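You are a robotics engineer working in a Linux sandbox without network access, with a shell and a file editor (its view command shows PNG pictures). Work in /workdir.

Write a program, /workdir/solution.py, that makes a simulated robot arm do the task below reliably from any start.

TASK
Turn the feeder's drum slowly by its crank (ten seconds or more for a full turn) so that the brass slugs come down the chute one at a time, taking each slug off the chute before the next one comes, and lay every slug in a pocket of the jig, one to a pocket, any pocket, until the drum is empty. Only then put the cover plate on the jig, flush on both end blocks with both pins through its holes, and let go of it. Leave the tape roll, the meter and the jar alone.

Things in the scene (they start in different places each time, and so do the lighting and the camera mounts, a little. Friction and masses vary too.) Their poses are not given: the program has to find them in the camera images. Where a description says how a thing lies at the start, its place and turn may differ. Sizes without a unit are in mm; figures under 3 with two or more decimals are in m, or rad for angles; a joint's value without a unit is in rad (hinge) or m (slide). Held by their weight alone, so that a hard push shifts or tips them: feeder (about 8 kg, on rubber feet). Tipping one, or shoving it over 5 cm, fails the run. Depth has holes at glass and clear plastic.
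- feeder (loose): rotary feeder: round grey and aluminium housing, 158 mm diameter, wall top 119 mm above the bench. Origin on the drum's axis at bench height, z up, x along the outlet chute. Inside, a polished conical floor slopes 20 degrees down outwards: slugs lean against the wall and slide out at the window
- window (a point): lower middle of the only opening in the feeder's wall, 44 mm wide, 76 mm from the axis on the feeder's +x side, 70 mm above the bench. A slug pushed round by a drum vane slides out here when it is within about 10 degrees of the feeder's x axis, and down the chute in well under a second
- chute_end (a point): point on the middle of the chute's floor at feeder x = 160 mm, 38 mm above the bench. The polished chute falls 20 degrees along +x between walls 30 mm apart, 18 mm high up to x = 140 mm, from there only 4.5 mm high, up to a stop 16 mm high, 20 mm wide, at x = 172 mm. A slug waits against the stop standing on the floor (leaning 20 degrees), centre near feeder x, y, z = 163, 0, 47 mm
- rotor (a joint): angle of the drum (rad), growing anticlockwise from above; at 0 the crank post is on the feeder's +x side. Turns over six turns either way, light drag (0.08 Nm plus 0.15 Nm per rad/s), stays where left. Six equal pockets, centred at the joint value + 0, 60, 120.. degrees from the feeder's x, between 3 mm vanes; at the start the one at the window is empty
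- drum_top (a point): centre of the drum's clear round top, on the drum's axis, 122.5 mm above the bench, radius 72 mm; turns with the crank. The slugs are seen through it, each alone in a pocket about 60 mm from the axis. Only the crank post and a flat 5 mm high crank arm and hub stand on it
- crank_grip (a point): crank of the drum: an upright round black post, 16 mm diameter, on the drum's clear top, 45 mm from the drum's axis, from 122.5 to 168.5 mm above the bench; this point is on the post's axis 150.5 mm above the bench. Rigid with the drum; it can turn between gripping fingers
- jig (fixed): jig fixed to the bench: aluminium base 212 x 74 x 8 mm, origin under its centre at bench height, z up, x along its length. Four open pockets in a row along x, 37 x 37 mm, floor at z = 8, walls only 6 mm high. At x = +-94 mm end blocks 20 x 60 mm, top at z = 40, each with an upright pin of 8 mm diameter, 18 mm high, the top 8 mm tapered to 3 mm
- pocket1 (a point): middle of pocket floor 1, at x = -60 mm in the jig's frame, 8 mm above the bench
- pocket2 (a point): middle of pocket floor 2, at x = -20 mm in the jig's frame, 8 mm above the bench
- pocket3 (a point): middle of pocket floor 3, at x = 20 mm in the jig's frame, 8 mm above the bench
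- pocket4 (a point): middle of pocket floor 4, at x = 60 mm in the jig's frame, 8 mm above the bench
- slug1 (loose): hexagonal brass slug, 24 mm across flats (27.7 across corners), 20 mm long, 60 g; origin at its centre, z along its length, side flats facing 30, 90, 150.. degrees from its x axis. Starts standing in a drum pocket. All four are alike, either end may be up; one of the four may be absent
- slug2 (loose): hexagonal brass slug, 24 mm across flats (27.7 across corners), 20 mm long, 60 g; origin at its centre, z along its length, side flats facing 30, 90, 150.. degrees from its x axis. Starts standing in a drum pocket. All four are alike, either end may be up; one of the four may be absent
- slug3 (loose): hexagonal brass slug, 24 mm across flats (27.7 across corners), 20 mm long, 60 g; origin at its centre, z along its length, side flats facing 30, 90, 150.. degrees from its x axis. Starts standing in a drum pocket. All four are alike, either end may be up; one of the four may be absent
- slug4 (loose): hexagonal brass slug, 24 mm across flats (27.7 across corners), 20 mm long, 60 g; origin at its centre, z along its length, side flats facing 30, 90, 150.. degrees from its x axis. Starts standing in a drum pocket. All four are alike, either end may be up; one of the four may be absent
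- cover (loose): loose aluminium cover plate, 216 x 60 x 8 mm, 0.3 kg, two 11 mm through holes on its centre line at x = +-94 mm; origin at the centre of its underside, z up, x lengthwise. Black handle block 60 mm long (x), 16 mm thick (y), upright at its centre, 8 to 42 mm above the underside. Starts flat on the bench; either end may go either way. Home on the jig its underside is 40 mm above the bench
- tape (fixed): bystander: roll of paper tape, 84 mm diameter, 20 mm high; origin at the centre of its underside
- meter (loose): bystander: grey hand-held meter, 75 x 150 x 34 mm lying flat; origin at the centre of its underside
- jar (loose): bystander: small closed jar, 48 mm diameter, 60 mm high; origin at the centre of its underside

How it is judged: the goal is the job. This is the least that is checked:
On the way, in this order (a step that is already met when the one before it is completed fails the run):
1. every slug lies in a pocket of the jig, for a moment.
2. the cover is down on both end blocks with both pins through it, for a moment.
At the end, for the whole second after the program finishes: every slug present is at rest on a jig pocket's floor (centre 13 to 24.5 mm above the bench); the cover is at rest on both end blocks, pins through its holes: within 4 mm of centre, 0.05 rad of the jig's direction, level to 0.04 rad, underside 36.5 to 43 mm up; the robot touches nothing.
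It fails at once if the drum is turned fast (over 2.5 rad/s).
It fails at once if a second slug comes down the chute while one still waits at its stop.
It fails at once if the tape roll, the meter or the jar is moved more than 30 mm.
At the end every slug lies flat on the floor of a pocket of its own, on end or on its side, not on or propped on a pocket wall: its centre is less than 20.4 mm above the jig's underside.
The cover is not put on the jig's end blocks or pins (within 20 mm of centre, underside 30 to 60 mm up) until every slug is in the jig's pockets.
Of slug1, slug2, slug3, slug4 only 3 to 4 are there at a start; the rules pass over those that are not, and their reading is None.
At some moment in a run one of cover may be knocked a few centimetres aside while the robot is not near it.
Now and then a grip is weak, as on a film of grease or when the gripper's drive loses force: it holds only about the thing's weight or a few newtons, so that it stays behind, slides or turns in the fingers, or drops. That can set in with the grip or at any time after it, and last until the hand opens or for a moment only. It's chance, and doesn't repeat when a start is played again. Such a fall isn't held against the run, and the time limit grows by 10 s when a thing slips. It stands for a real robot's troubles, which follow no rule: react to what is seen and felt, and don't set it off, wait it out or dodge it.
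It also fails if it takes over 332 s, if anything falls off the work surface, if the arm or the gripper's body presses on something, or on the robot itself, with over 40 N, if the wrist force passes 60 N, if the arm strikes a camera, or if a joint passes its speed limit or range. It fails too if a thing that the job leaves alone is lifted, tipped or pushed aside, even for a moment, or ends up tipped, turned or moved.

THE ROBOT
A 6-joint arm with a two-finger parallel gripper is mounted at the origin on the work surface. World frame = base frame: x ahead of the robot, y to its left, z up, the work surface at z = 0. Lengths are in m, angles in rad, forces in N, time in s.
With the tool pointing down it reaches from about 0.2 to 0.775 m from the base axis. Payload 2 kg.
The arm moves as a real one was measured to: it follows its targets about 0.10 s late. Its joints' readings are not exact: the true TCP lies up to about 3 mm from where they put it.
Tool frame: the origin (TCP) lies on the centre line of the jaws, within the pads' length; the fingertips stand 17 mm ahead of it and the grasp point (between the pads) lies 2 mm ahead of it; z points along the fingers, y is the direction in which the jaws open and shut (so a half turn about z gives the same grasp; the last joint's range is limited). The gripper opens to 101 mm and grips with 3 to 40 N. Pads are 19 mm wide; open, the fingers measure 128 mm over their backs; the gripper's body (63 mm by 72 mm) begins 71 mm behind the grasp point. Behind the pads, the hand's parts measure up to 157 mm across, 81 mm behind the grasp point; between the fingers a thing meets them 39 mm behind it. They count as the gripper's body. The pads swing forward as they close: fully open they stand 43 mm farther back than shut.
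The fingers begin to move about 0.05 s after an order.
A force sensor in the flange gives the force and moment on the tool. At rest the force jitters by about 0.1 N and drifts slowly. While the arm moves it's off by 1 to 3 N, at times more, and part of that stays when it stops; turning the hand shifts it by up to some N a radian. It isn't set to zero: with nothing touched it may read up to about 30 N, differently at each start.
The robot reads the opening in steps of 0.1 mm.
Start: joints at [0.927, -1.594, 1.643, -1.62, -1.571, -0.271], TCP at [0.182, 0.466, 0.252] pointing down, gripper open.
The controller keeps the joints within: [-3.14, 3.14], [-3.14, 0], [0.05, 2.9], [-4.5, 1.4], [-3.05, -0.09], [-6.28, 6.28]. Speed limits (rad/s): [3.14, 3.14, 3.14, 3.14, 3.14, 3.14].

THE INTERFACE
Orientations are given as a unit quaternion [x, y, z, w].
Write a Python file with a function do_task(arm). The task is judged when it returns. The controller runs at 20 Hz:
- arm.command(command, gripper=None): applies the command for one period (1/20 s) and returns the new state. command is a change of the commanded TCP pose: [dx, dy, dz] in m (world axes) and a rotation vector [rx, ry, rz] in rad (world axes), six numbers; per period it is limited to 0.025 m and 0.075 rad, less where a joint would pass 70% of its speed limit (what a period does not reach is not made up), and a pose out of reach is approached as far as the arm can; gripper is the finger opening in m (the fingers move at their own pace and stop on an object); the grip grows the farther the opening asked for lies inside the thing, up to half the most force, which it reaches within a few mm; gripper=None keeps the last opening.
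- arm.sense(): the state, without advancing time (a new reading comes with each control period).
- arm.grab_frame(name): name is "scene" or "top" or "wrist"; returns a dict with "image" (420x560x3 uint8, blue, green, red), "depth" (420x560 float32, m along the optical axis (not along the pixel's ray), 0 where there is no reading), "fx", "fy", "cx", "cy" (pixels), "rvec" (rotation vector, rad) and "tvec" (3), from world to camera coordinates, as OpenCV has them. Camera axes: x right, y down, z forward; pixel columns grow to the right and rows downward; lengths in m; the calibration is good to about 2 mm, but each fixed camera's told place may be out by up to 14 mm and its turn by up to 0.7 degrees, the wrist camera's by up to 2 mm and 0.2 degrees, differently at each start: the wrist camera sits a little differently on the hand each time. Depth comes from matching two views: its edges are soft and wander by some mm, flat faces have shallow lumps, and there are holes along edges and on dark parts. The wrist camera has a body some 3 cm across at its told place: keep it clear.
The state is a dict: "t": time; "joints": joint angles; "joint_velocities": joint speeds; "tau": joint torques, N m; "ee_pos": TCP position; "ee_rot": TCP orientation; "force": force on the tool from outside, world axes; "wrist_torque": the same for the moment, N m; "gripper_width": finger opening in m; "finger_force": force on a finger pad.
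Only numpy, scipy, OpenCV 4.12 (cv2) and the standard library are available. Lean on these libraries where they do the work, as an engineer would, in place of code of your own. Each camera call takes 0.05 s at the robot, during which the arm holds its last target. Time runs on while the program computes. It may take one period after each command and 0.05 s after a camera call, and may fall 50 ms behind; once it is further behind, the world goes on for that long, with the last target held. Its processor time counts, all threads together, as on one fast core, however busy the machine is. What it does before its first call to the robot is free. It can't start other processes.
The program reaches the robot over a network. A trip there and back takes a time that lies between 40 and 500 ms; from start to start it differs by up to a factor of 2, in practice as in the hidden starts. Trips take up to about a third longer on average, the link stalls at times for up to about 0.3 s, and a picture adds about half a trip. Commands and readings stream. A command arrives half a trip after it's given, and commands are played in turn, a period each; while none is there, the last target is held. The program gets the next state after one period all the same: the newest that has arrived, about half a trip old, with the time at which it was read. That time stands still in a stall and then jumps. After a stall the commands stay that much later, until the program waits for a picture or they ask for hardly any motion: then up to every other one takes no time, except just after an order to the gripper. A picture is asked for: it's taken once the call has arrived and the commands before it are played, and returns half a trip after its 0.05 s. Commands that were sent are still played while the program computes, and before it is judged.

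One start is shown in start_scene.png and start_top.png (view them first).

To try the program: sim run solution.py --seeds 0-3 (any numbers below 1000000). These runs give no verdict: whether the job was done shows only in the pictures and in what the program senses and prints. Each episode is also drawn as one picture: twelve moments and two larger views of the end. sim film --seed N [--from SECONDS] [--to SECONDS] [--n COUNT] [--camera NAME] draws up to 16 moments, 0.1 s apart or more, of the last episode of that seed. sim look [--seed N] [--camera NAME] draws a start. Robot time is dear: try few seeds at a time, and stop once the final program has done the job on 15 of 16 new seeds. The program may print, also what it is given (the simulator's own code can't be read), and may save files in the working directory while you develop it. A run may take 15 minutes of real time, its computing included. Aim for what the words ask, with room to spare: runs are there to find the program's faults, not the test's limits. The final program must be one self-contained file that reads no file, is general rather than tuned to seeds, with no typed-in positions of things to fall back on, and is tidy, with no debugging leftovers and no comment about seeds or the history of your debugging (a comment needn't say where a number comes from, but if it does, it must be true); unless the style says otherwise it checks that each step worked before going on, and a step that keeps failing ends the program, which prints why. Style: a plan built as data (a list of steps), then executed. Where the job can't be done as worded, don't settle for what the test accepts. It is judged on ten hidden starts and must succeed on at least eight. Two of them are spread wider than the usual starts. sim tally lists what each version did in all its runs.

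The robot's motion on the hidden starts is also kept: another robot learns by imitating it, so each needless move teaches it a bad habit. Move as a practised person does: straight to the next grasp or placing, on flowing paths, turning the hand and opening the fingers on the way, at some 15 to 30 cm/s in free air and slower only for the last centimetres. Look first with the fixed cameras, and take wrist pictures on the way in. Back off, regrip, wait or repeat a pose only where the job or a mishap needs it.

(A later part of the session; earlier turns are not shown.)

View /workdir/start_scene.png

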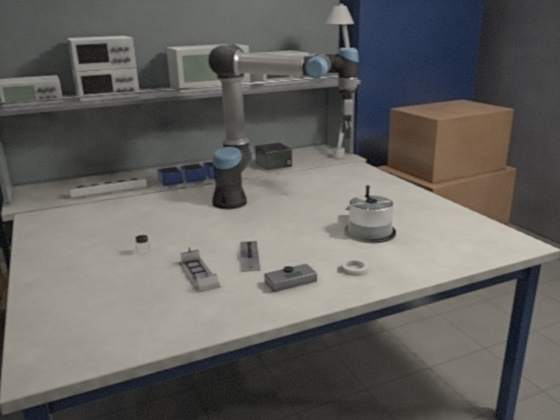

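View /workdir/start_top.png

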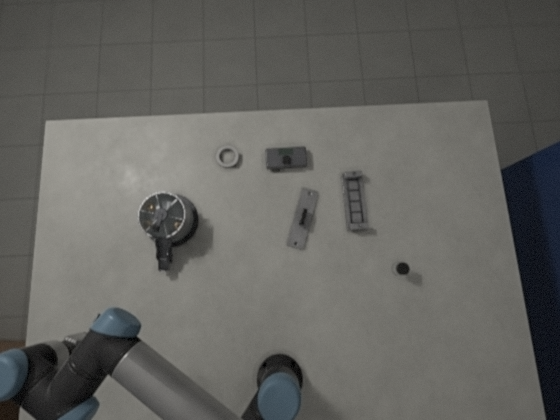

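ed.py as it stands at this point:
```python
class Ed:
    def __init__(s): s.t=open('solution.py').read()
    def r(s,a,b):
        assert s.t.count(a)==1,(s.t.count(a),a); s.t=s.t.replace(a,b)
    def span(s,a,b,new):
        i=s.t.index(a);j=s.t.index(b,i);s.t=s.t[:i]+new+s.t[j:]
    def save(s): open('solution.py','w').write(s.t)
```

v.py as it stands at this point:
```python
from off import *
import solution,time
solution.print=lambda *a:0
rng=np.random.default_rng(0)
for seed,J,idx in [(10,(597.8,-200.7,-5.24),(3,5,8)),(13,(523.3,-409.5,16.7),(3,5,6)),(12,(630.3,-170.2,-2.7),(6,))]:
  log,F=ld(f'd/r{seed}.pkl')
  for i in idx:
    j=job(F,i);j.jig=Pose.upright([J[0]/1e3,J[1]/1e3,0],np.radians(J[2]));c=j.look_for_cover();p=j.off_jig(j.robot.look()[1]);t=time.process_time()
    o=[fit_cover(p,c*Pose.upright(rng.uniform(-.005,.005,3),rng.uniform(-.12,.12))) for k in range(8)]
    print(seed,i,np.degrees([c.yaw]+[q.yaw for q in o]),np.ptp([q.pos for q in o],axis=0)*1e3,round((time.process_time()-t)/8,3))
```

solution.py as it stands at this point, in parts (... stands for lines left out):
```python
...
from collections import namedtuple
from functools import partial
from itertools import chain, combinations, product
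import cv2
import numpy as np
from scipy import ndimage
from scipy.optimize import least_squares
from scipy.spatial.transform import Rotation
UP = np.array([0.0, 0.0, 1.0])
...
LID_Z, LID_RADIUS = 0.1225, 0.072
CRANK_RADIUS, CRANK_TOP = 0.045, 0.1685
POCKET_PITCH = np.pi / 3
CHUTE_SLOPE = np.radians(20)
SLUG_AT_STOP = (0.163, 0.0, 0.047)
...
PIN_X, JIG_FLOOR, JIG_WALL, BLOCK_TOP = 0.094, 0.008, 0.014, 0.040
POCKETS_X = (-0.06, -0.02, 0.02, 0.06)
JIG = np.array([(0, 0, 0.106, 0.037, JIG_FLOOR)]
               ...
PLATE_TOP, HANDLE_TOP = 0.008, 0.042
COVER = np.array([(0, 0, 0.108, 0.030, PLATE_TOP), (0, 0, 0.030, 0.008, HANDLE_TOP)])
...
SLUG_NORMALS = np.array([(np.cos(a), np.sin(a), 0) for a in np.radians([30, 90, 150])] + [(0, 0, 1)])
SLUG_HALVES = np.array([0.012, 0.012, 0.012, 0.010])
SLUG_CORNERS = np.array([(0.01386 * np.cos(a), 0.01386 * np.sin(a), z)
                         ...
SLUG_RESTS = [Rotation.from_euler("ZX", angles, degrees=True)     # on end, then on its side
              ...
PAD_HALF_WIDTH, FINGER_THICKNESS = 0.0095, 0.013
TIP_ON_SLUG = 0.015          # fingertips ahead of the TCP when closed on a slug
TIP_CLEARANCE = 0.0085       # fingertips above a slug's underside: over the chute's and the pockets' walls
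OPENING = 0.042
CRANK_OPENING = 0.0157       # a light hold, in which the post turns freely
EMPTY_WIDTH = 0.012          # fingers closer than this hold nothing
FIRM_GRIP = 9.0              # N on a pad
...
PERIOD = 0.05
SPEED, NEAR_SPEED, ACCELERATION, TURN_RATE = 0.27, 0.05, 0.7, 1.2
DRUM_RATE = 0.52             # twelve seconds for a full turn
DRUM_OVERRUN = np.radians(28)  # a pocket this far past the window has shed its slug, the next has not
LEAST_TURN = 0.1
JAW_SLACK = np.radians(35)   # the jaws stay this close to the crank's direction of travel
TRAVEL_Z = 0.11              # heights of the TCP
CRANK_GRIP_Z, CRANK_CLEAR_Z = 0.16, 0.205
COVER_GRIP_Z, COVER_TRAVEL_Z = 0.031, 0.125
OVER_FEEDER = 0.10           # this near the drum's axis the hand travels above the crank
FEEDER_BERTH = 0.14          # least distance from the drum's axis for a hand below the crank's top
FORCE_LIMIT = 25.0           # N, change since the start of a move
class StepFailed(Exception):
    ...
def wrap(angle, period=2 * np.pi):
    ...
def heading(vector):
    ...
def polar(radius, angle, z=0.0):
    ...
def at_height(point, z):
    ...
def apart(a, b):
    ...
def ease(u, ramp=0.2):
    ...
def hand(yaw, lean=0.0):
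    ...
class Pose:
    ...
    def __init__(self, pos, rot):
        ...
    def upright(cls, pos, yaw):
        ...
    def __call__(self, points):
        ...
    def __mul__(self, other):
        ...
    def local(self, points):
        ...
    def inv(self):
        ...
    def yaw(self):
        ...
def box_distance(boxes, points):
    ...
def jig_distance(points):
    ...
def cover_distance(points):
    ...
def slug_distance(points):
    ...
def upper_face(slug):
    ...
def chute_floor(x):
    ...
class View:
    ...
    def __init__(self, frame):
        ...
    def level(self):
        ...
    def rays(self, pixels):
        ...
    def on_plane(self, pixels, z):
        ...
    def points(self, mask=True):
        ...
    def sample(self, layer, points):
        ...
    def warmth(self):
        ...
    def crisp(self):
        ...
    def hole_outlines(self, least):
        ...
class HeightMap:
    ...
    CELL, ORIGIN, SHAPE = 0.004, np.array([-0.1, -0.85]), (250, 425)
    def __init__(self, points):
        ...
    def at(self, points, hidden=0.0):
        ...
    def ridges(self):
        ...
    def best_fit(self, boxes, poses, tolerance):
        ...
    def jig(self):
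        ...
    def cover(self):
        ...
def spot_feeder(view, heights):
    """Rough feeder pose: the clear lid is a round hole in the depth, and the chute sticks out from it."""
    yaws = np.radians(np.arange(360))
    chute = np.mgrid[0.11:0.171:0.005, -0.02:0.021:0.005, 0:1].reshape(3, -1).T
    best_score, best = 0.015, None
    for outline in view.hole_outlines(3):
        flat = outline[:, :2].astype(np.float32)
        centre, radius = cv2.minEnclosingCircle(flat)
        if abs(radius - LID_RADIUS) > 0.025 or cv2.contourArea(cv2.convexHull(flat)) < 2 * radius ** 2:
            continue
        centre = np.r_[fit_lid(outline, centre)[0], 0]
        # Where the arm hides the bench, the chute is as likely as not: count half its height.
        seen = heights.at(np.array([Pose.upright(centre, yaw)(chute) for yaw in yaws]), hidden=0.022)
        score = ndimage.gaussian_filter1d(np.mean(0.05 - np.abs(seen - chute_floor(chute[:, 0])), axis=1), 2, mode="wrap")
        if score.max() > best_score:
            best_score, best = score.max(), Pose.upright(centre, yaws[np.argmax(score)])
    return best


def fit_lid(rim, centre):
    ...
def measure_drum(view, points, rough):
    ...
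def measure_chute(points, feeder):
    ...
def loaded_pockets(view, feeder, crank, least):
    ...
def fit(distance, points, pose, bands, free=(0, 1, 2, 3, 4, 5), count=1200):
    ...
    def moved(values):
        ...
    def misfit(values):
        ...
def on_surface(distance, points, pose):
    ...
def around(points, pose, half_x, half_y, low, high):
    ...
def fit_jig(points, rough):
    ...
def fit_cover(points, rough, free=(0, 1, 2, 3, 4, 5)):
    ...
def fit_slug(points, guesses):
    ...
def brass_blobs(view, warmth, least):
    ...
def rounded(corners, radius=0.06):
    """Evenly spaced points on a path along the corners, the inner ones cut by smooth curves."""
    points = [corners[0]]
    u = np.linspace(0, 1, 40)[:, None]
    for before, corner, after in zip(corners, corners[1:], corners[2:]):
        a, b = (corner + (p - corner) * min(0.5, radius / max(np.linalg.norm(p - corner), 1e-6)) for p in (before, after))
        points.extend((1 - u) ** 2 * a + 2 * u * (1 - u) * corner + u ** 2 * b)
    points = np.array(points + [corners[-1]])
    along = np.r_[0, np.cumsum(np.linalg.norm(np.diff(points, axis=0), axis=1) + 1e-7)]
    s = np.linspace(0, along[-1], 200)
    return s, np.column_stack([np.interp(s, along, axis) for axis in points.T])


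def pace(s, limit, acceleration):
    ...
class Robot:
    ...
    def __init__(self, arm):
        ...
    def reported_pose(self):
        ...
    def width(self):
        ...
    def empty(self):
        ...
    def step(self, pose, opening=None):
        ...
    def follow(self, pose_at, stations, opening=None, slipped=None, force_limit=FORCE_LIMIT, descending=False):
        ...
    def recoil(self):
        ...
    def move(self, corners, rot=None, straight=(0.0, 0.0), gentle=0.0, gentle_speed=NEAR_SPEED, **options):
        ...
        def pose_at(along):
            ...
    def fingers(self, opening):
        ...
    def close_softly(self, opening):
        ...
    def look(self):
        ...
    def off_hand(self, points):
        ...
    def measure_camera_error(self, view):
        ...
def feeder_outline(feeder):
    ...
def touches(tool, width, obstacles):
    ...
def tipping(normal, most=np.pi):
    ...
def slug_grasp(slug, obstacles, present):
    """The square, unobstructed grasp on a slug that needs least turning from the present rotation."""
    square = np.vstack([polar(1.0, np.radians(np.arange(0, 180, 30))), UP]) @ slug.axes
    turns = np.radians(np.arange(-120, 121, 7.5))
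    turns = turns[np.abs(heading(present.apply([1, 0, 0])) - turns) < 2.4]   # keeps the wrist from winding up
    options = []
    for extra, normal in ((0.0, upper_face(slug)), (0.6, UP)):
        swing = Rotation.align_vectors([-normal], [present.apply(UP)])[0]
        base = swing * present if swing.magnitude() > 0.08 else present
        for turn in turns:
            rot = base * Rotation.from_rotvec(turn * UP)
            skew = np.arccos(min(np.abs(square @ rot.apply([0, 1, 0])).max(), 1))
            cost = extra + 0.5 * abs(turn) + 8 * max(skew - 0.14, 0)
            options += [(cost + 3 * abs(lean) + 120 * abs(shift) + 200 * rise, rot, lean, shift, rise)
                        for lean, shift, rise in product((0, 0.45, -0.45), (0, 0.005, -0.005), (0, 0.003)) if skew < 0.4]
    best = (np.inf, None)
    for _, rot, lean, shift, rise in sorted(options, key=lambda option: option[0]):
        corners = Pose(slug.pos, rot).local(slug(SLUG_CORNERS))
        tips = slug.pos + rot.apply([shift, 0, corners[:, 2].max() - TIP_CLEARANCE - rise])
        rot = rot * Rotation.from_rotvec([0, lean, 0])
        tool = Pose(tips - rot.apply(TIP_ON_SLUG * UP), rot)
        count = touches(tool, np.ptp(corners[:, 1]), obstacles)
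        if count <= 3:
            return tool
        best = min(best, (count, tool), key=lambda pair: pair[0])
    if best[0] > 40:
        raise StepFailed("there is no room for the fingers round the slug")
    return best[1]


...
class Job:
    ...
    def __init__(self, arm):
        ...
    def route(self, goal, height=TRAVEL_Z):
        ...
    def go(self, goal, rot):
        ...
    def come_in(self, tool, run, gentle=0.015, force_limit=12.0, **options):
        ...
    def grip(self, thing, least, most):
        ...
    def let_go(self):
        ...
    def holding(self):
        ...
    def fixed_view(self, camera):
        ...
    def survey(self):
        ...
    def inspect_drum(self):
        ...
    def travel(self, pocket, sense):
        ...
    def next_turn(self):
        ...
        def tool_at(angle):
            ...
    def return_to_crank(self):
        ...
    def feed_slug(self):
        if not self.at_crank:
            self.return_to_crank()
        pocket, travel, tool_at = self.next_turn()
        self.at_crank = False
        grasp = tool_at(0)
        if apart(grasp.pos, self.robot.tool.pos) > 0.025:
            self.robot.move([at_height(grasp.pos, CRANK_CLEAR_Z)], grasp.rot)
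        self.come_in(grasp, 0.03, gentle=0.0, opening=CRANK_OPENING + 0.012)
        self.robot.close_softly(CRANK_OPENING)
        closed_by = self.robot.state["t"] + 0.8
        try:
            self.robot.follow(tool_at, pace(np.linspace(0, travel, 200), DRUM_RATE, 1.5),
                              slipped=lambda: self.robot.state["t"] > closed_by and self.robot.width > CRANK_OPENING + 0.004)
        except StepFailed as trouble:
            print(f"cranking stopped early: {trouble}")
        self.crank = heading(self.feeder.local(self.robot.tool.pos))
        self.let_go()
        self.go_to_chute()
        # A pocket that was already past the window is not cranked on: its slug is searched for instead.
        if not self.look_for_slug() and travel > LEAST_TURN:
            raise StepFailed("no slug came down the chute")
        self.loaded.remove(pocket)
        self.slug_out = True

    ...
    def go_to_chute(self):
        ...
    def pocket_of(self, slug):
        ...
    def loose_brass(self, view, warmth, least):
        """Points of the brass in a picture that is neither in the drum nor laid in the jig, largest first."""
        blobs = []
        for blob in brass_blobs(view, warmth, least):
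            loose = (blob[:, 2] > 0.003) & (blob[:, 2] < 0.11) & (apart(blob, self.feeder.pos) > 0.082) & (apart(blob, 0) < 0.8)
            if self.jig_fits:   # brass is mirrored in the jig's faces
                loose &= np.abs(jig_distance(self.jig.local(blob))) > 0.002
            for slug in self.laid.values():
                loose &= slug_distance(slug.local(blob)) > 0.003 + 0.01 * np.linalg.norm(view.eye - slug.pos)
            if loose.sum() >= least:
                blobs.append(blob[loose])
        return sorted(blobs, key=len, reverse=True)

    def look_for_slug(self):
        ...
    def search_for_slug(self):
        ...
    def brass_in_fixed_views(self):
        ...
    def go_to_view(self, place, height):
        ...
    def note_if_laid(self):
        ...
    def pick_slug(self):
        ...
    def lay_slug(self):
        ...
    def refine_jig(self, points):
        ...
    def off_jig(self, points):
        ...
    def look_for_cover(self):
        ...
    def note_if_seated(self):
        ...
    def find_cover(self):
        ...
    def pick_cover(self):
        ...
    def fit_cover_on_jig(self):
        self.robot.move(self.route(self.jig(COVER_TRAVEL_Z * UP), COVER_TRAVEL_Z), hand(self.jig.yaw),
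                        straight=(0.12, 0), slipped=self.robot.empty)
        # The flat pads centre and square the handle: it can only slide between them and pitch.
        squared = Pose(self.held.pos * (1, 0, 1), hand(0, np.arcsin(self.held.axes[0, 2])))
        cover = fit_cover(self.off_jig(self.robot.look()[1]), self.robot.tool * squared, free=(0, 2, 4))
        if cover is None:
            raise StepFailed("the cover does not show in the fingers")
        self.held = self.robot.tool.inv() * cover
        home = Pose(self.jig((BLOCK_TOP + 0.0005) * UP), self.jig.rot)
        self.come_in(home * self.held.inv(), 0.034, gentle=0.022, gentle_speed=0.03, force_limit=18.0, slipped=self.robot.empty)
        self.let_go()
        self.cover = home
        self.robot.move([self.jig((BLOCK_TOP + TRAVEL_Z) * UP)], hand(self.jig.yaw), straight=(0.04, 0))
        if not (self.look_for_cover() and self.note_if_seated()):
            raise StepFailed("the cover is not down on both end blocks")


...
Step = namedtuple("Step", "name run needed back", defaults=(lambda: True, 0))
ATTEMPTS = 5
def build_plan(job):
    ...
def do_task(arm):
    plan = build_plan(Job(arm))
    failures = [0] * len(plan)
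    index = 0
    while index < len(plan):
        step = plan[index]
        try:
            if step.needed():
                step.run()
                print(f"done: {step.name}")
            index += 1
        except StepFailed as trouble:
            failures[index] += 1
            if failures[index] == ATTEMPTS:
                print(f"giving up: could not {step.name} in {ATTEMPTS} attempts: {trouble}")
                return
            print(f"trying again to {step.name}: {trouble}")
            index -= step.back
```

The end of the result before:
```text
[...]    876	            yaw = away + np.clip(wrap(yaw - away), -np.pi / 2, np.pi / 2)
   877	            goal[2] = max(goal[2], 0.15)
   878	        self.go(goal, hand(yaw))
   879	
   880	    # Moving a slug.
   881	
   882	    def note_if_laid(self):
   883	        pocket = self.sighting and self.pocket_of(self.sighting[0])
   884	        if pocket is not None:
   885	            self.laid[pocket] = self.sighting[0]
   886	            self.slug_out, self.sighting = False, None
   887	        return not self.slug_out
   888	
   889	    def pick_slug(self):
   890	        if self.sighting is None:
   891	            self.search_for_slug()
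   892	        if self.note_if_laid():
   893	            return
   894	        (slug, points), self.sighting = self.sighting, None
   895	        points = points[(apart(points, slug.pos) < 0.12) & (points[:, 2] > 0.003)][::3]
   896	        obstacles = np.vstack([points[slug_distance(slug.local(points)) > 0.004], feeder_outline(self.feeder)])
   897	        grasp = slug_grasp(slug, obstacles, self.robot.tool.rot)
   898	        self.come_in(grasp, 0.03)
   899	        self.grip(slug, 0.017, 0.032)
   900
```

```bash
cd /workdir; python3 - <<'E'
from ed import *
e=Ed()
e.r('''        score = ndimage.gaussian_filter1d(np.mean(0.05 - np.abs(seen - chute_floor(chute[:, 0])), axis=1), 2, mode="wrap")''','''        score = np.mean(0.05 - np.abs(seen - chute_floor(chute[:, 0])), axis=1)
        score = ndimage.gaussian_filter1d(score, 2, mode="wrap")''')
e.r('1e-6)) for p in (before, after))','1e-6))\n                for p in (before, after))')
e.span('        closed_by =','        except StepFailed','''        closed_by = self.robot.state["t"] + 0.8

        def forced_open():
            return self.robot.state["t"] > closed_by and self.robot.width > CRANK_OPENING + 0.004

        try:
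            self.robot.follow(tool_at, pace(np.linspace(0, travel, 200), DRUM_RATE, 1.5), slipped=forced_open)
''')
e.r(''' & (apart(blob, self.feeder.pos) > 0.082) & (apart(blob, 0) < 0.8)
''',''' & (apart(blob, 0) < 0.8)
            loose &= apart(blob, self.feeder.pos) > 0.082
''')
e.r('''            if loose.sum() >= least:
                blobs.append(blob[loose])''','''            blob = blob[loose]
            if len(blob) >= least and np.percentile(apart(blob, np.median(blob, axis=0)), 75) < 0.025:
                blobs.append(blob)''')
e.r('Points of the brass in a picture that is neither in the drum nor laid in the jig, largest first.','Slug-sized patches of brass that are neither in the drum nor laid in the jig, largest first.')
e.r('gentle_speed=0.03, force_limit=18.0, slipped','gentle_speed=0.03, force_limit=18.0,\n                     slipped')
e.r('''            options += [(cost + 3 * abs(lean) + 120 * abs(shift) + 200 * rise, rot, lean, shift, rise)
                        for lean, shift, rise in product((0, 0.45, -0.45), (0, 0.005, -0.005), (0, 0.003)) if skew < 0.4]''','''            if skew < 0.4:
                options += [(cost + 3 * abs(lean) + 120 * abs(shift) + 200 * rise, rot, lean, shift, rise)
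                            for lean, shift, rise in product((0, 0.45, -0.45), (0, 0.005, -0.005), (0, 0.003))]''')
e.save()
E
awk 'length>120' solution.py; sed -n '905,1060p' solution.py; time sim run solution.py --seeds 100-105 > f1.txt; grep -v 'done: [cflp][rioa]' f1.txt | sed 's/(forces.*limit)//'
```

```text
        goal = at_height(self.jig([x, 0, 0]) - rot.apply(self.held.pos), max(JIG_FLOOR + drop + 0.0005, JIG_WALL + tips + 0.001))
        grasp = slug_grasp(slug, obstacles, self.robot.tool.rot)
        self.come_in(grasp, 0.03)
        self.grip(slug, 0.017, 0.032)

    def lay_slug(self):
        x = next(x for i, x in enumerate(POCKETS_X) if i not in self.laid)
        above = self.jig([x, 0, TRAVEL_Z]) + (0 if self.jig_fits else self.rough_error)
        self.robot.move(self.route(above), hand(self.jig.yaw), straight=(0.03, 0), slipped=self.robot.empty)
        view, points = self.robot.look()
        self.refine_jig(points)
        expected = self.robot.tool * self.held
        slug = fit_slug(points, [Pose(expected.pos, expected.rot * rot) for rot in SLUG_RESTS])
        if slug is None:
            raise StepFailed("no slug shows between the fingers")
        self.held = self.robot.tool.inv() * slug
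        rot = self.robot.tool.rot
        if upper_face(slug)[2] < np.cos(0.07):
            rot = tipping(upper_face(slug), 0.3) * rot
        drop = -rot.apply(self.held(SLUG_CORNERS))[:, 2].min()
        tips = -rot.apply([(side, 0, TIP_ON_SLUG) for side in (-PAD_HALF_WIDTH, PAD_HALF_WIDTH)])[:, 2].min()
        goal = at_height(self.jig([x, 0, 0]) - rot.apply(self.held.pos), max(JIG_FLOOR + drop + 0.0005, JIG_WALL + tips + 0.001))
        self.come_in(Pose(goal, rot), 0.04, slipped=self.robot.empty)
        self.let_go()
        self.look_for_slug()
        if not self.note_if_laid():
            self.go(at_height(goal, TRAVEL_Z), hand(self.jig.yaw))
            self.sighting = None
            raise StepFailed("the slug does not lie flat in a pocket")

    def refine_jig(self, points):
        """The jig is fixed, so its pose is the mean of the fits so far, the fuller views counting more."""
        rough = self.jig if self.jig_fits else Pose(self.jig.pos + self.rough_error, self.jig.rot)
        found = fit_jig(points, rough)
        if found:
            self.jig_fits.append(found)
        if not self.jig_fits:
            raise StepFailed("the wrist camera does not see the jig")
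        poses, supports = zip(*self.jig_fits)
        weights = np.square(supports, dtype=float)
        self.jig = Pose(np.average([pose.pos for pose in poses], axis=0, weights=weights),
                        Rotation.concatenate([pose.rot for pose in poses]).mean(weights))

    # The cover.

    def off_jig(self, points):
        """The points that are neither on the bench nor on the jig."""
        points = points[points[:, 2] > 0.004]
        return points[box_distance(JIG[:3], self.jig.local(points)) > 0.003]

    def look_for_cover(self):
        """The cover's pose from a wrist picture, its x pointing the jig's way; None if it does not show."""
        view, points = self.robot.look()
        points = self.off_jig(points)
        heights = HeightMap(self.off_jig(self.robot.off_hand(view.points(view.crisp()))))
        handles = sorted(heights.ridges(), key=lambda ridge: apart(ridge[0], self.robot.tool.pos))
        guesses = [Pose.upright(top - HANDLE_TOP * UP, yaw) for top, yaw in handles[:4]]
        for guess in filter(None, guesses + [self.cover]):
            cover = fit_cover(points, guess)
            if cover:
                flip = np.pi if cover.axes[0] @ self.jig.axes[0] < 0 else 0
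                self.cover = cover * Pose.upright([0, 0, 0], flip)
                return self.cover
        return None

    def note_if_seated(self):
        """A cover that is over the jig and down at block height at both ends has the pins through it."""
        holes = self.jig.local(self.cover([(-PIN_X, 0, 0), (PIN_X, 0, 0)]))
        self.covered = bool(np.all(apart(holes, [(-PIN_X, 0, 0), (PIN_X, 0, 0)]) < 0.006)
                            and np.all(np.abs(holes[:, 2] - BLOCK_TOP) < 0.002))
        return self.covered

    def find_cover(self):
        """Get the hand above the cover and measure it there. It may have been knocked aside or dropped."""
        if self.held:
            self.cover = self.robot.tool * self.held
            self.let_go()
            self.look_for_cover()
        else:
            self.cover = HeightMap(self.fixed_view("top").points()).cover() or self.cover
        sweep = list(np.linspace(self.jig.pos, self.feeder.pos, 4)[:3])
        while True:
            if self.cover:
                self.go(self.cover(TRAVEL_Z * UP), hand(self.jig.yaw + wrap(self.cover.yaw - self.jig.yaw, np.pi)))
                if self.look_for_cover():
                    return
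            if not sweep:
                raise StepFailed("the cover is nowhere to be seen")
            self.go_to_view(sweep.pop(0), 0.22)
            self.cover = self.look_for_cover()

    def pick_cover(self):
        if self.loaded or self.slug_out:
            raise StepFailed("not every slug is in the jig")
        self.find_cover()
        if not self.note_if_seated():
            self.come_in(self.cover * Pose(COVER_GRIP_Z * UP, hand(0)), 0.045)
            self.grip(self.cover, EMPTY_WIDTH, 0.02)

    def fit_cover_on_jig(self):
        self.robot.move(self.route(self.jig(COVER_TRAVEL_Z * UP), COVER_TRAVEL_Z), hand(self.jig.yaw),
                        straight=(0.12, 0), slipped=self.robot.empty)
        # The flat pads centre and square the handle: it can only slide between them and pitch.
        squared = Pose(self.held.pos * (1, 0, 1), hand(0, np.arcsin(self.held.axes[0, 2])))
        cover = fit_cover(self.off_jig(self.robot.look()[1]), self.robot.tool * squared, free=(0, 2, 4))
        if cover is None:
            raise StepFailed("the cover does not show in the fingers")
        self.held = self.robot.tool.inv() * cover
        home = Pose(self.jig((BLOCK_TOP + 0.0005) * UP), self.jig.rot)
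        self.come_in(home * self.held.inv(), 0.034, gentle=0.022, gentle_speed=0.03, force_limit=18.0,
                     slipped=self.robot.empty)
        self.let_go()
        self.cover = home
        self.robot.move([self.jig((BLOCK_TOP + TRAVEL_Z) * UP)], hand(self.jig.yaw), straight=(0.04, 0))
        if not (self.look_for_cover() and self.note_if_seated()):
            raise StepFailed("the cover is not down on both end blocks")


# ---------------------------------------------------------------------------------------- the plan

# A step runs if it is `needed`; when it fails, the plan resumes `back` steps before it.
Step = namedtuple("Step", "name run needed back", defaults=(lambda: True, 0))
ATTEMPTS = 5


def build_plan(job):
    plan = [Step("find the feeder, the jig and the cover", job.survey),
            Step("look into the drum", job.inspect_drum)]
    for number in range(1, len(POCKETS_X) + 1):
        plan += [Step(f"crank slug {number} down the chute", job.feed_slug, lambda: job.loaded),
                 Step(f"pick up slug {number}", job.pick_slug, lambda: job.slug_out and not job.holding()),
                 Step(f"lay slug {number} in the jig", job.lay_slug, lambda: job.slug_out, back=1)]
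    return plan + [Step("pick up the cover", job.pick_cover, lambda: not job.holding()),
                   Step("put the cover on the jig", job.fit_cover_on_jig, lambda: not job.covered, back=1)]


def do_task(arm):
    plan = build_plan(Job(arm))
    failures = [0] * len(plan)
    index = 0
    while index < len(plan):
        step = plan[index]
        try:
            if step.needed():
                step.run()
                print(f"done: {step.name}")
            index += 1
        except StepFailed as trouble:
            failures[index] += 1
            if failures[index] == ATTEMPTS:
                print(f"giving up: could not {step.name} in {ATTEMPTS} attempts: {trouble}")
                return
            print(f"trying again to {step.name}: {trouble}")
            index -= step.back
seed 100: ran (58.23 s, 1.38 s of it while the program computed)
  peaks : {'wrist_N': 16.57, 'joint_speed': 0.5}
  printed:
    done: put the cover on the jig
seed 101: ran (69.98 s, 1.88 s of it while the program computed)
  peaks : {'wrist_N': 14.02, 'joint_speed': 0.45}
  printed:
    done: put the cover on the jig
seed 102: ran (58.22 s, 1.73 s of it while the program computed)
  peaks : {'wrist_N': 13.72, 'joint_speed': 0.52}
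  printed:
    done: put the cover on the jig
seed 103: ran (64.71 s, 1.47 s of it while the program computed)
  peaks : {'wrist_N': 16.03, 'joint_speed': 0.47}
  printed:
    done: put the cover on the jig
seed 104: ran (61.26 s, 1.22 s of it while the program computed)
  peaks : {'wrist_N': 14.07, 'joint_speed': 0.49}
  printed:
    done: put the cover on the jig
seed 105: ran (61.08 s, 1.58 s of it while the program computed)
  peaks : {'wrist_N': 12.51, 'joint_speed': 0.46}
  printed:
    done: put the cover on the jig
seed 100 drawn, picture: /workdir/pics/film_49_100.png
seed 101 drawn, picture: /workdir/pics/film_49_101.png
seed 102 drawn, picture: /workdir/pics/film_49_102.png
seed 103 drawn, picture: /workdir/pics/film_49_103.png
seed 104 drawn, picture: /workdir/pics/film_49_104.png
seed 105 drawn, picture: /workdir/pics/film_49_105.png
6 run

real	3m57.280s
user	0m0.045s
sys	0m0.004s
```

```bash
cd /workdir; sim run solution.py --seeds 106-110 > f2.txt; sim run solution.py --seeds 111-115 > f3.txt; cat f2.txt f3.txt | grep -v -e 'done: [cflp][rioa]' -e drawn -e printed | sed 's/(forces.*limit)//'
cat f1.txt f2.txt f3.txt | awk '/^seed.*: /{s=$2} /done: crank/{n[s]++} END{for(k in n) printf "%s%d ",k,n[k]; print ""}'
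cat > v.py <<'E'
import cv2,glob,numpy as np
T=[]
for s in range(100,116):
    im=cv2.imread(sorted(glob.glob(f'pics/film_*_{s}.png'))[-1])[675:]
    w=im[30:350,200:400];t=cv2.resize(im[90:330,720:1120],(533,320),interpolation=cv2.INTER_CUBIC)
    T.append(cv2.putText(np.hstack([w,t]),str(s),(5,20),0,.6,(0,0,255),2))
for k in (0,1): cv2.imwrite('ab'[k]+'.png',np.vstack([np.hstack(T[i:i+2]) for i in range(8*k,8*k+8,2)]))
E
python3 v.py
```

View /workdir/a.png

View /workdir/b.png

```text
seed 106: ran (71.38 s, 1.91 s of it while the program computed)
  peaks : {'wrist_N': 14.98, 'joint_speed': 0.46}
    done: put the cover on the jig
seed 107: ran (76.16 s, 1.97 s of it while the program computed)
  peaks : {'wrist_N': 13.49, 'joint_speed': 0.43}
    done: put the cover on the jig
seed 108: ran (68.54 s, 1.88 s of it while the program computed)
  peaks : {'wrist_N': 12.9, 'joint_speed': 0.53}
    trying again to lay slug 2 in the jig: the fingers lost their hold
    trying again to lay slug 2 in the jig: the fingers lost their hold
    done: put the cover on the jig
seed 109: ran (75.63 s, 1.69 s of it while the program computed)
  peaks : {'wrist_N': 14.71, 'joint_speed': 0.5}
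    done: put the cover on the jig
seed 110: ran (57.89 s, 1.45 s of it while the program computed)
  peaks : {'wrist_N': 17.38, 'joint_speed': 0.48}
    done: put the cover on the jig
5 run
seed 111: ran (75.15 s, 1.97 s of it while the program computed)
  peaks : {'wrist_N': 15.55, 'joint_speed': 0.45}
    trying again to lay slug 1 in the jig: the fingers lost their hold
    done: put the cover on the jig
seed 112: ran (61.83 s, 1.68 s of it while the program computed)
  peaks : {'wrist_N': 15.87, 'joint_speed': 0.49}
    done: put the cover on the jig
seed 113: ran (58.84 s, 1.69 s of it while the program computed)
  peaks : {'wrist_N': 13.13, 'joint_speed': 0.44}
    done: put the cover on the jig
seed 114: ran (66.93 s, 1.86 s of it while the program computed)
  peaks : {'wrist_N': 14.57, 'joint_speed': 0.48}
    trying again to lay slug 3 in the jig: the fingers lost their hold
    done: put the cover on the jig
seed 115: ran (72.72 s, 1.68 s of it while the program computed)
  peaks : {'wrist_N': 14.78, 'joint_speed': 0.42}
    done: put the cover on the jig
5 run
105:3 106:4 107:4 108:3 110:3 109:4 111:4 112:3 113:3 114:3 100:3 115:4 101:4 102:3 103:3 104:3
```

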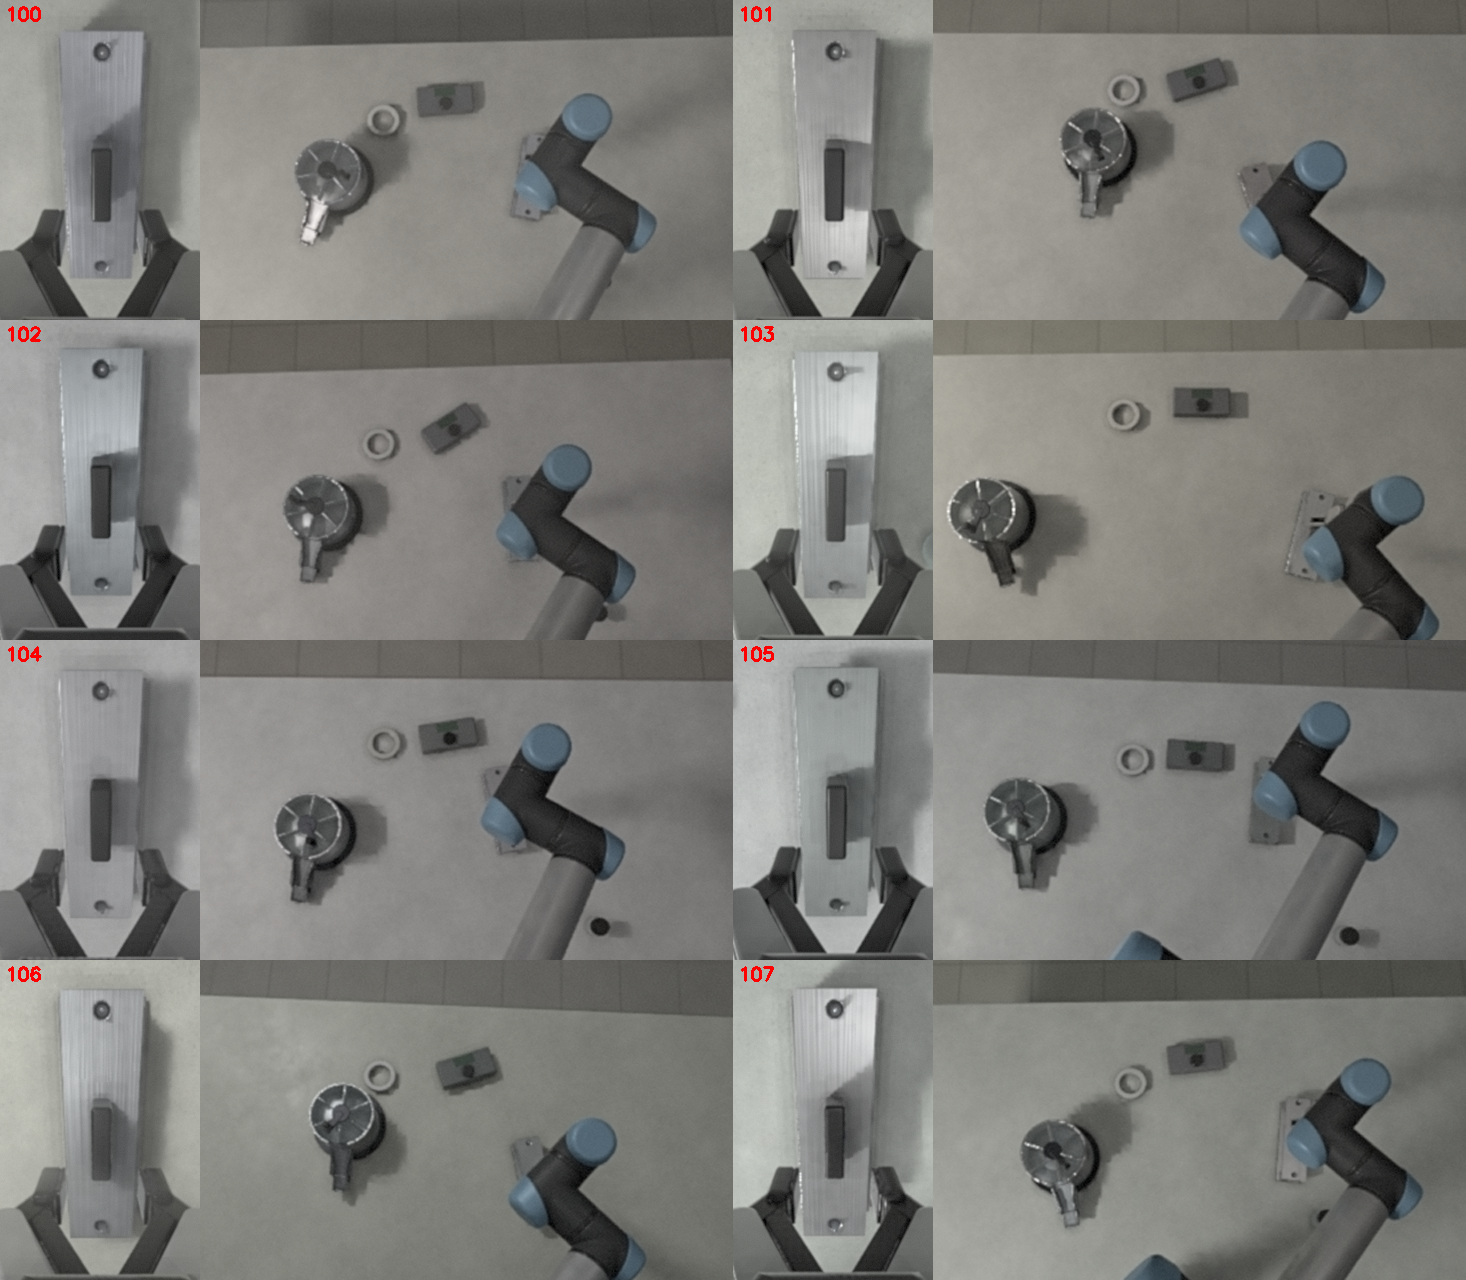

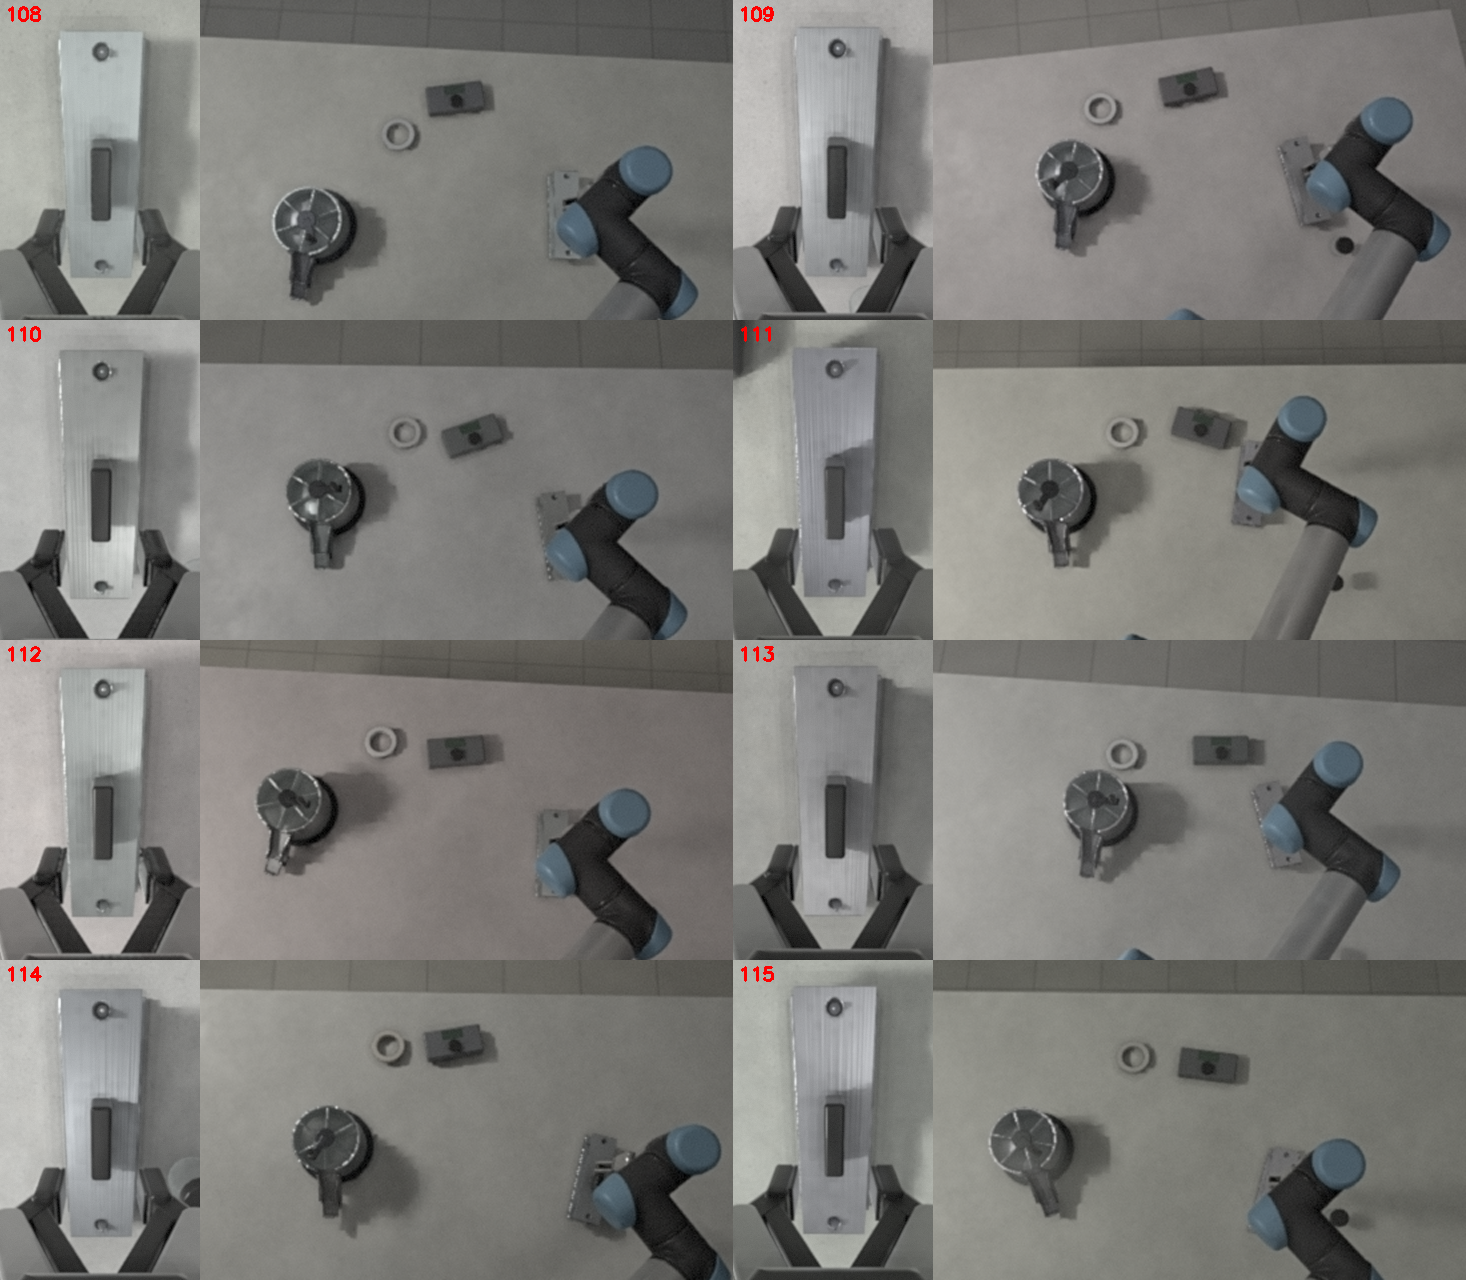

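```bash
cd /workdir; sim film --seed 108 --from 27 --to 45 --n 12 --camera wrist; sim film --seed 111 --from 10 --to 22 --n 8 --camera wrist; sim film --seed 114 --from 45 --to 59 --n 8 --camera wrist; sim tally | tail -8; grep -n -i -E 'DBG|seed|pickle|open\(' solution.py
python3 - <<'E'
import cv2,glob,os,numpy as np
f=sorted(glob.glob('pics/*'),key=os.path.getmtime)[-3:];I=[cv2.imread(p) for p in f]
cv2.imwrite('a.png',np.vstack([cv2.resize(i,(1400,i.shape[0]*1400//i.shape[1])) for i in I]))
E
```

View /workdir/a.png

```text
picture: /workdir/pics/part_0_108.png
picture: /workdir/pics/part_1_111.png
picture: /workdir/pics/part_2_114.png
version 4, dev.py: 1 runs, on seeds 1; peak wrist force 16 N, highest fall 2 mm, largest shift of a thing to be left alone 0 mm
version 5, dev.py: 4 runs, on seeds 2-5; peak wrist force 16 N, highest fall 2 mm, largest shift of a thing to be left alone 0 mm
version 6, dev.py: 4 runs, on seeds 6-9; peak wrist force 62 N, highest fall 66 mm, largest shift of a thing to be left alone 0 mm
version 7, dev.py: 3 runs, on seeds 6-8; peak wrist force 15 N, highest fall 57 mm, largest shift of a thing to be left alone 0 mm
version 8, dev.py: 5 runs, on seeds 10-14; peak wrist force 34 N, highest fall 54 mm, largest shift of a thing to be left alone 0 mm
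version 9, dev.py: 3 runs, on seeds 15-17; peak wrist force 16 N, highest fall 60 mm, largest shift of a thing to be left alone 0 mm
version 10, dev.py: 1 runs, on seeds 18; peak wrist force 13 N, highest fall 2 mm, largest shift of a thing to be left alone 0 mm
version 11, solution.py as it stands: 16 runs, on seeds 100-115; peak wrist force 17 N, highest fall 2 mm, largest shift of a thing to be left alone 0 mm
773:        def forced_open():
```

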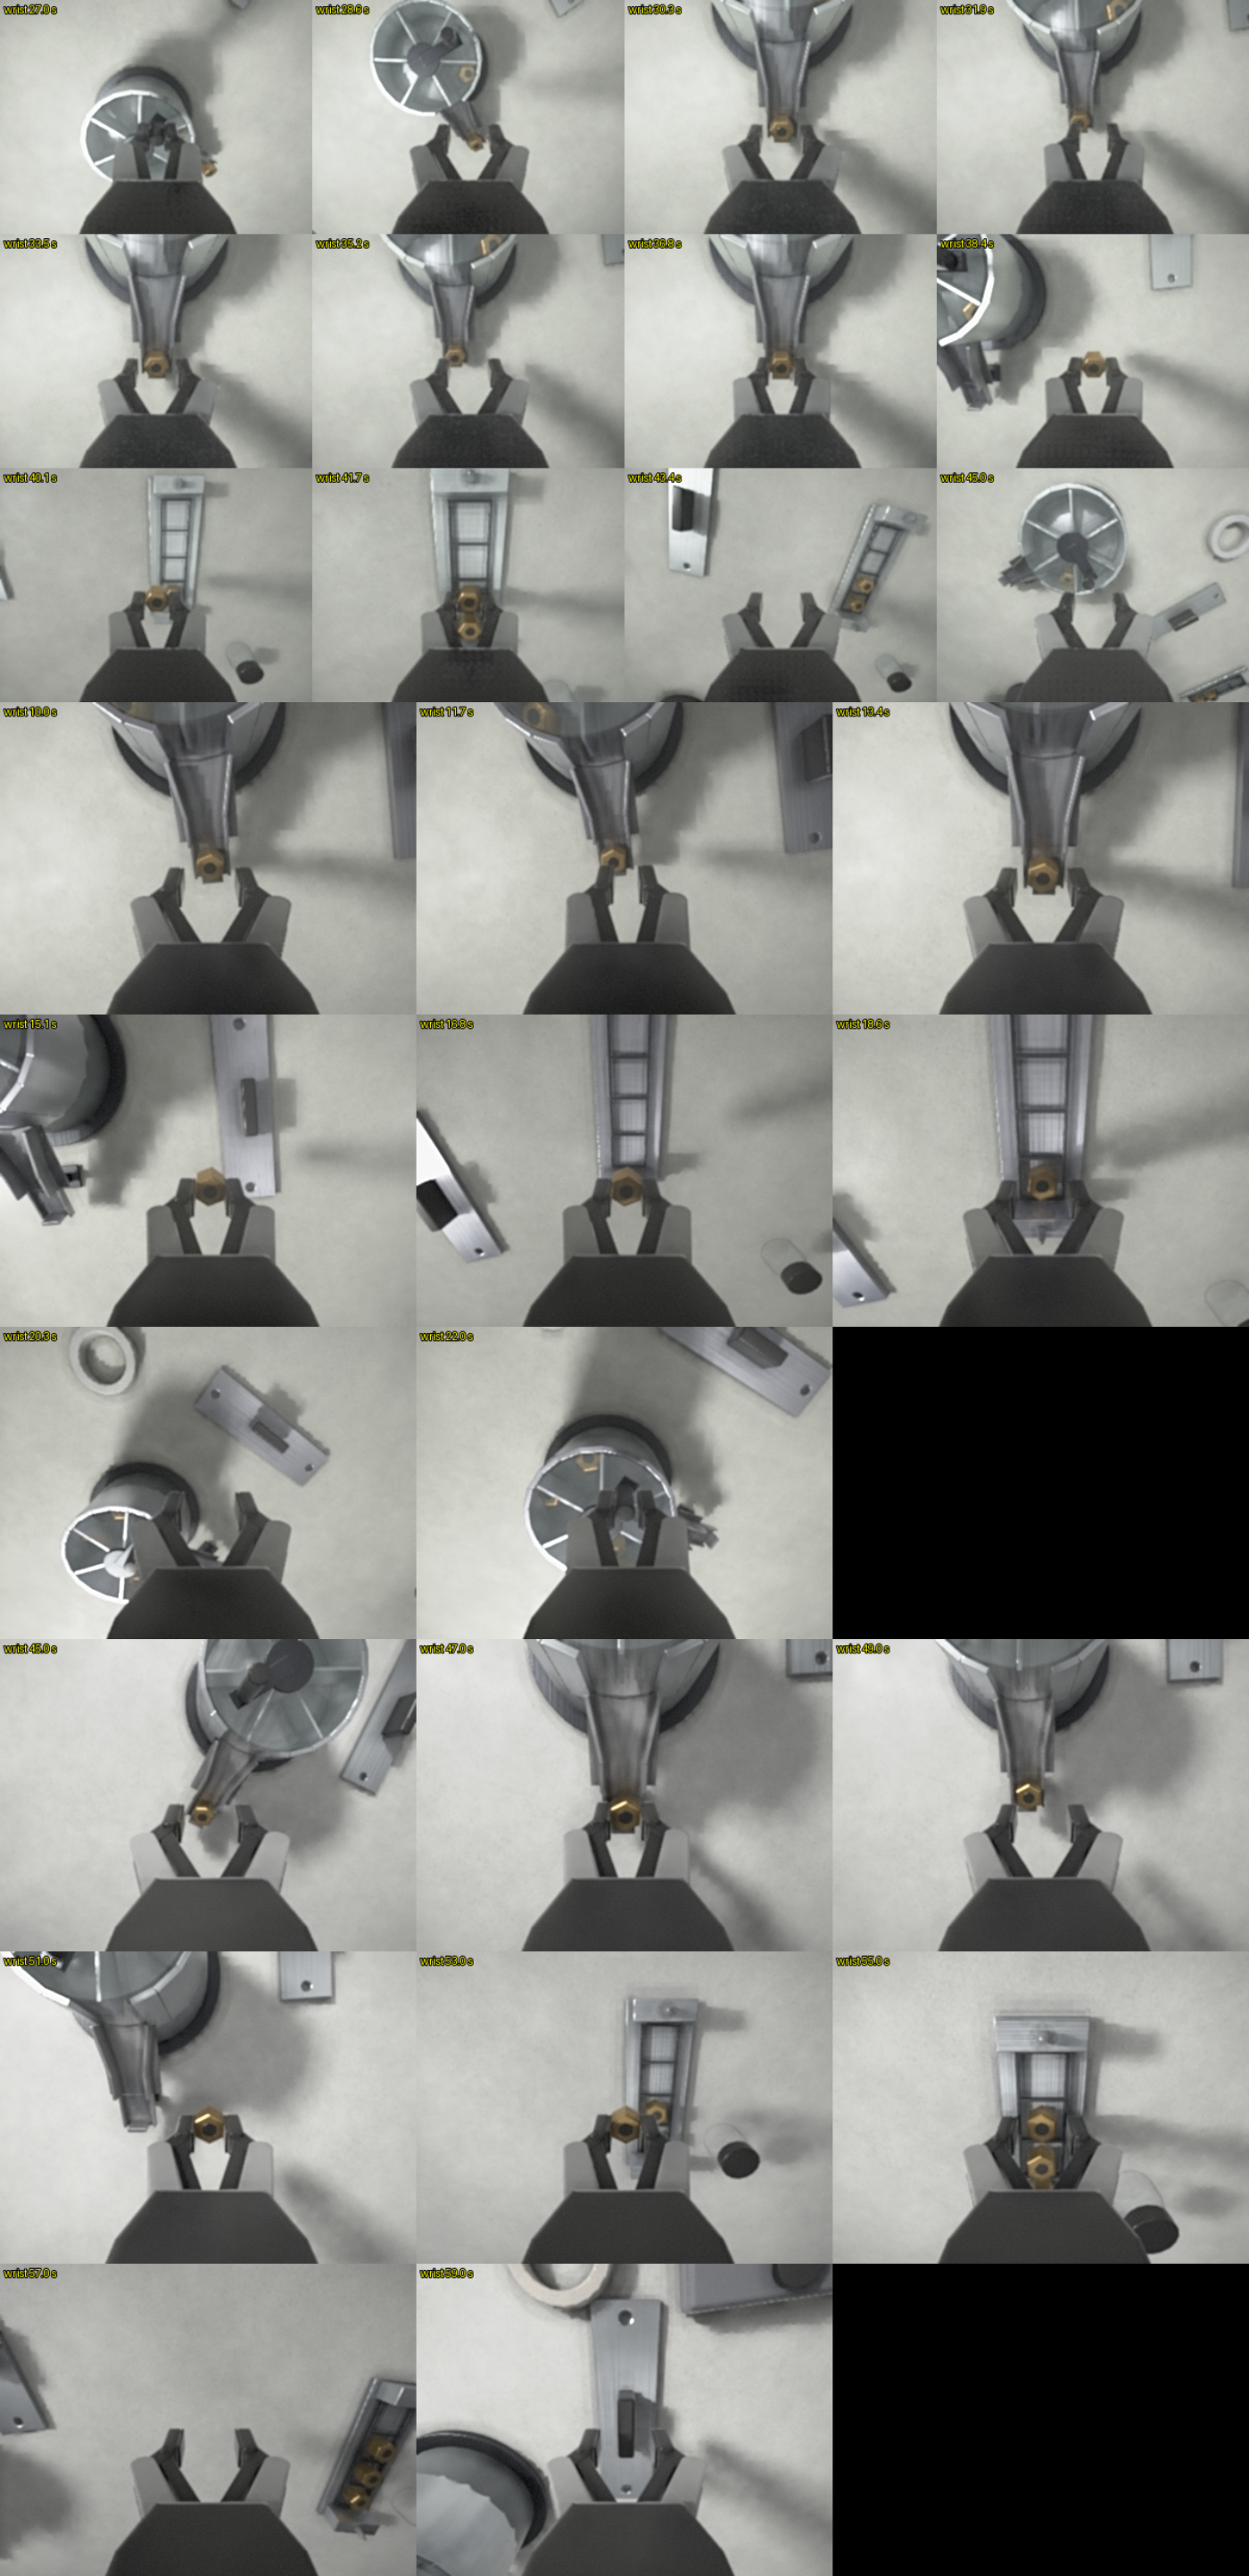

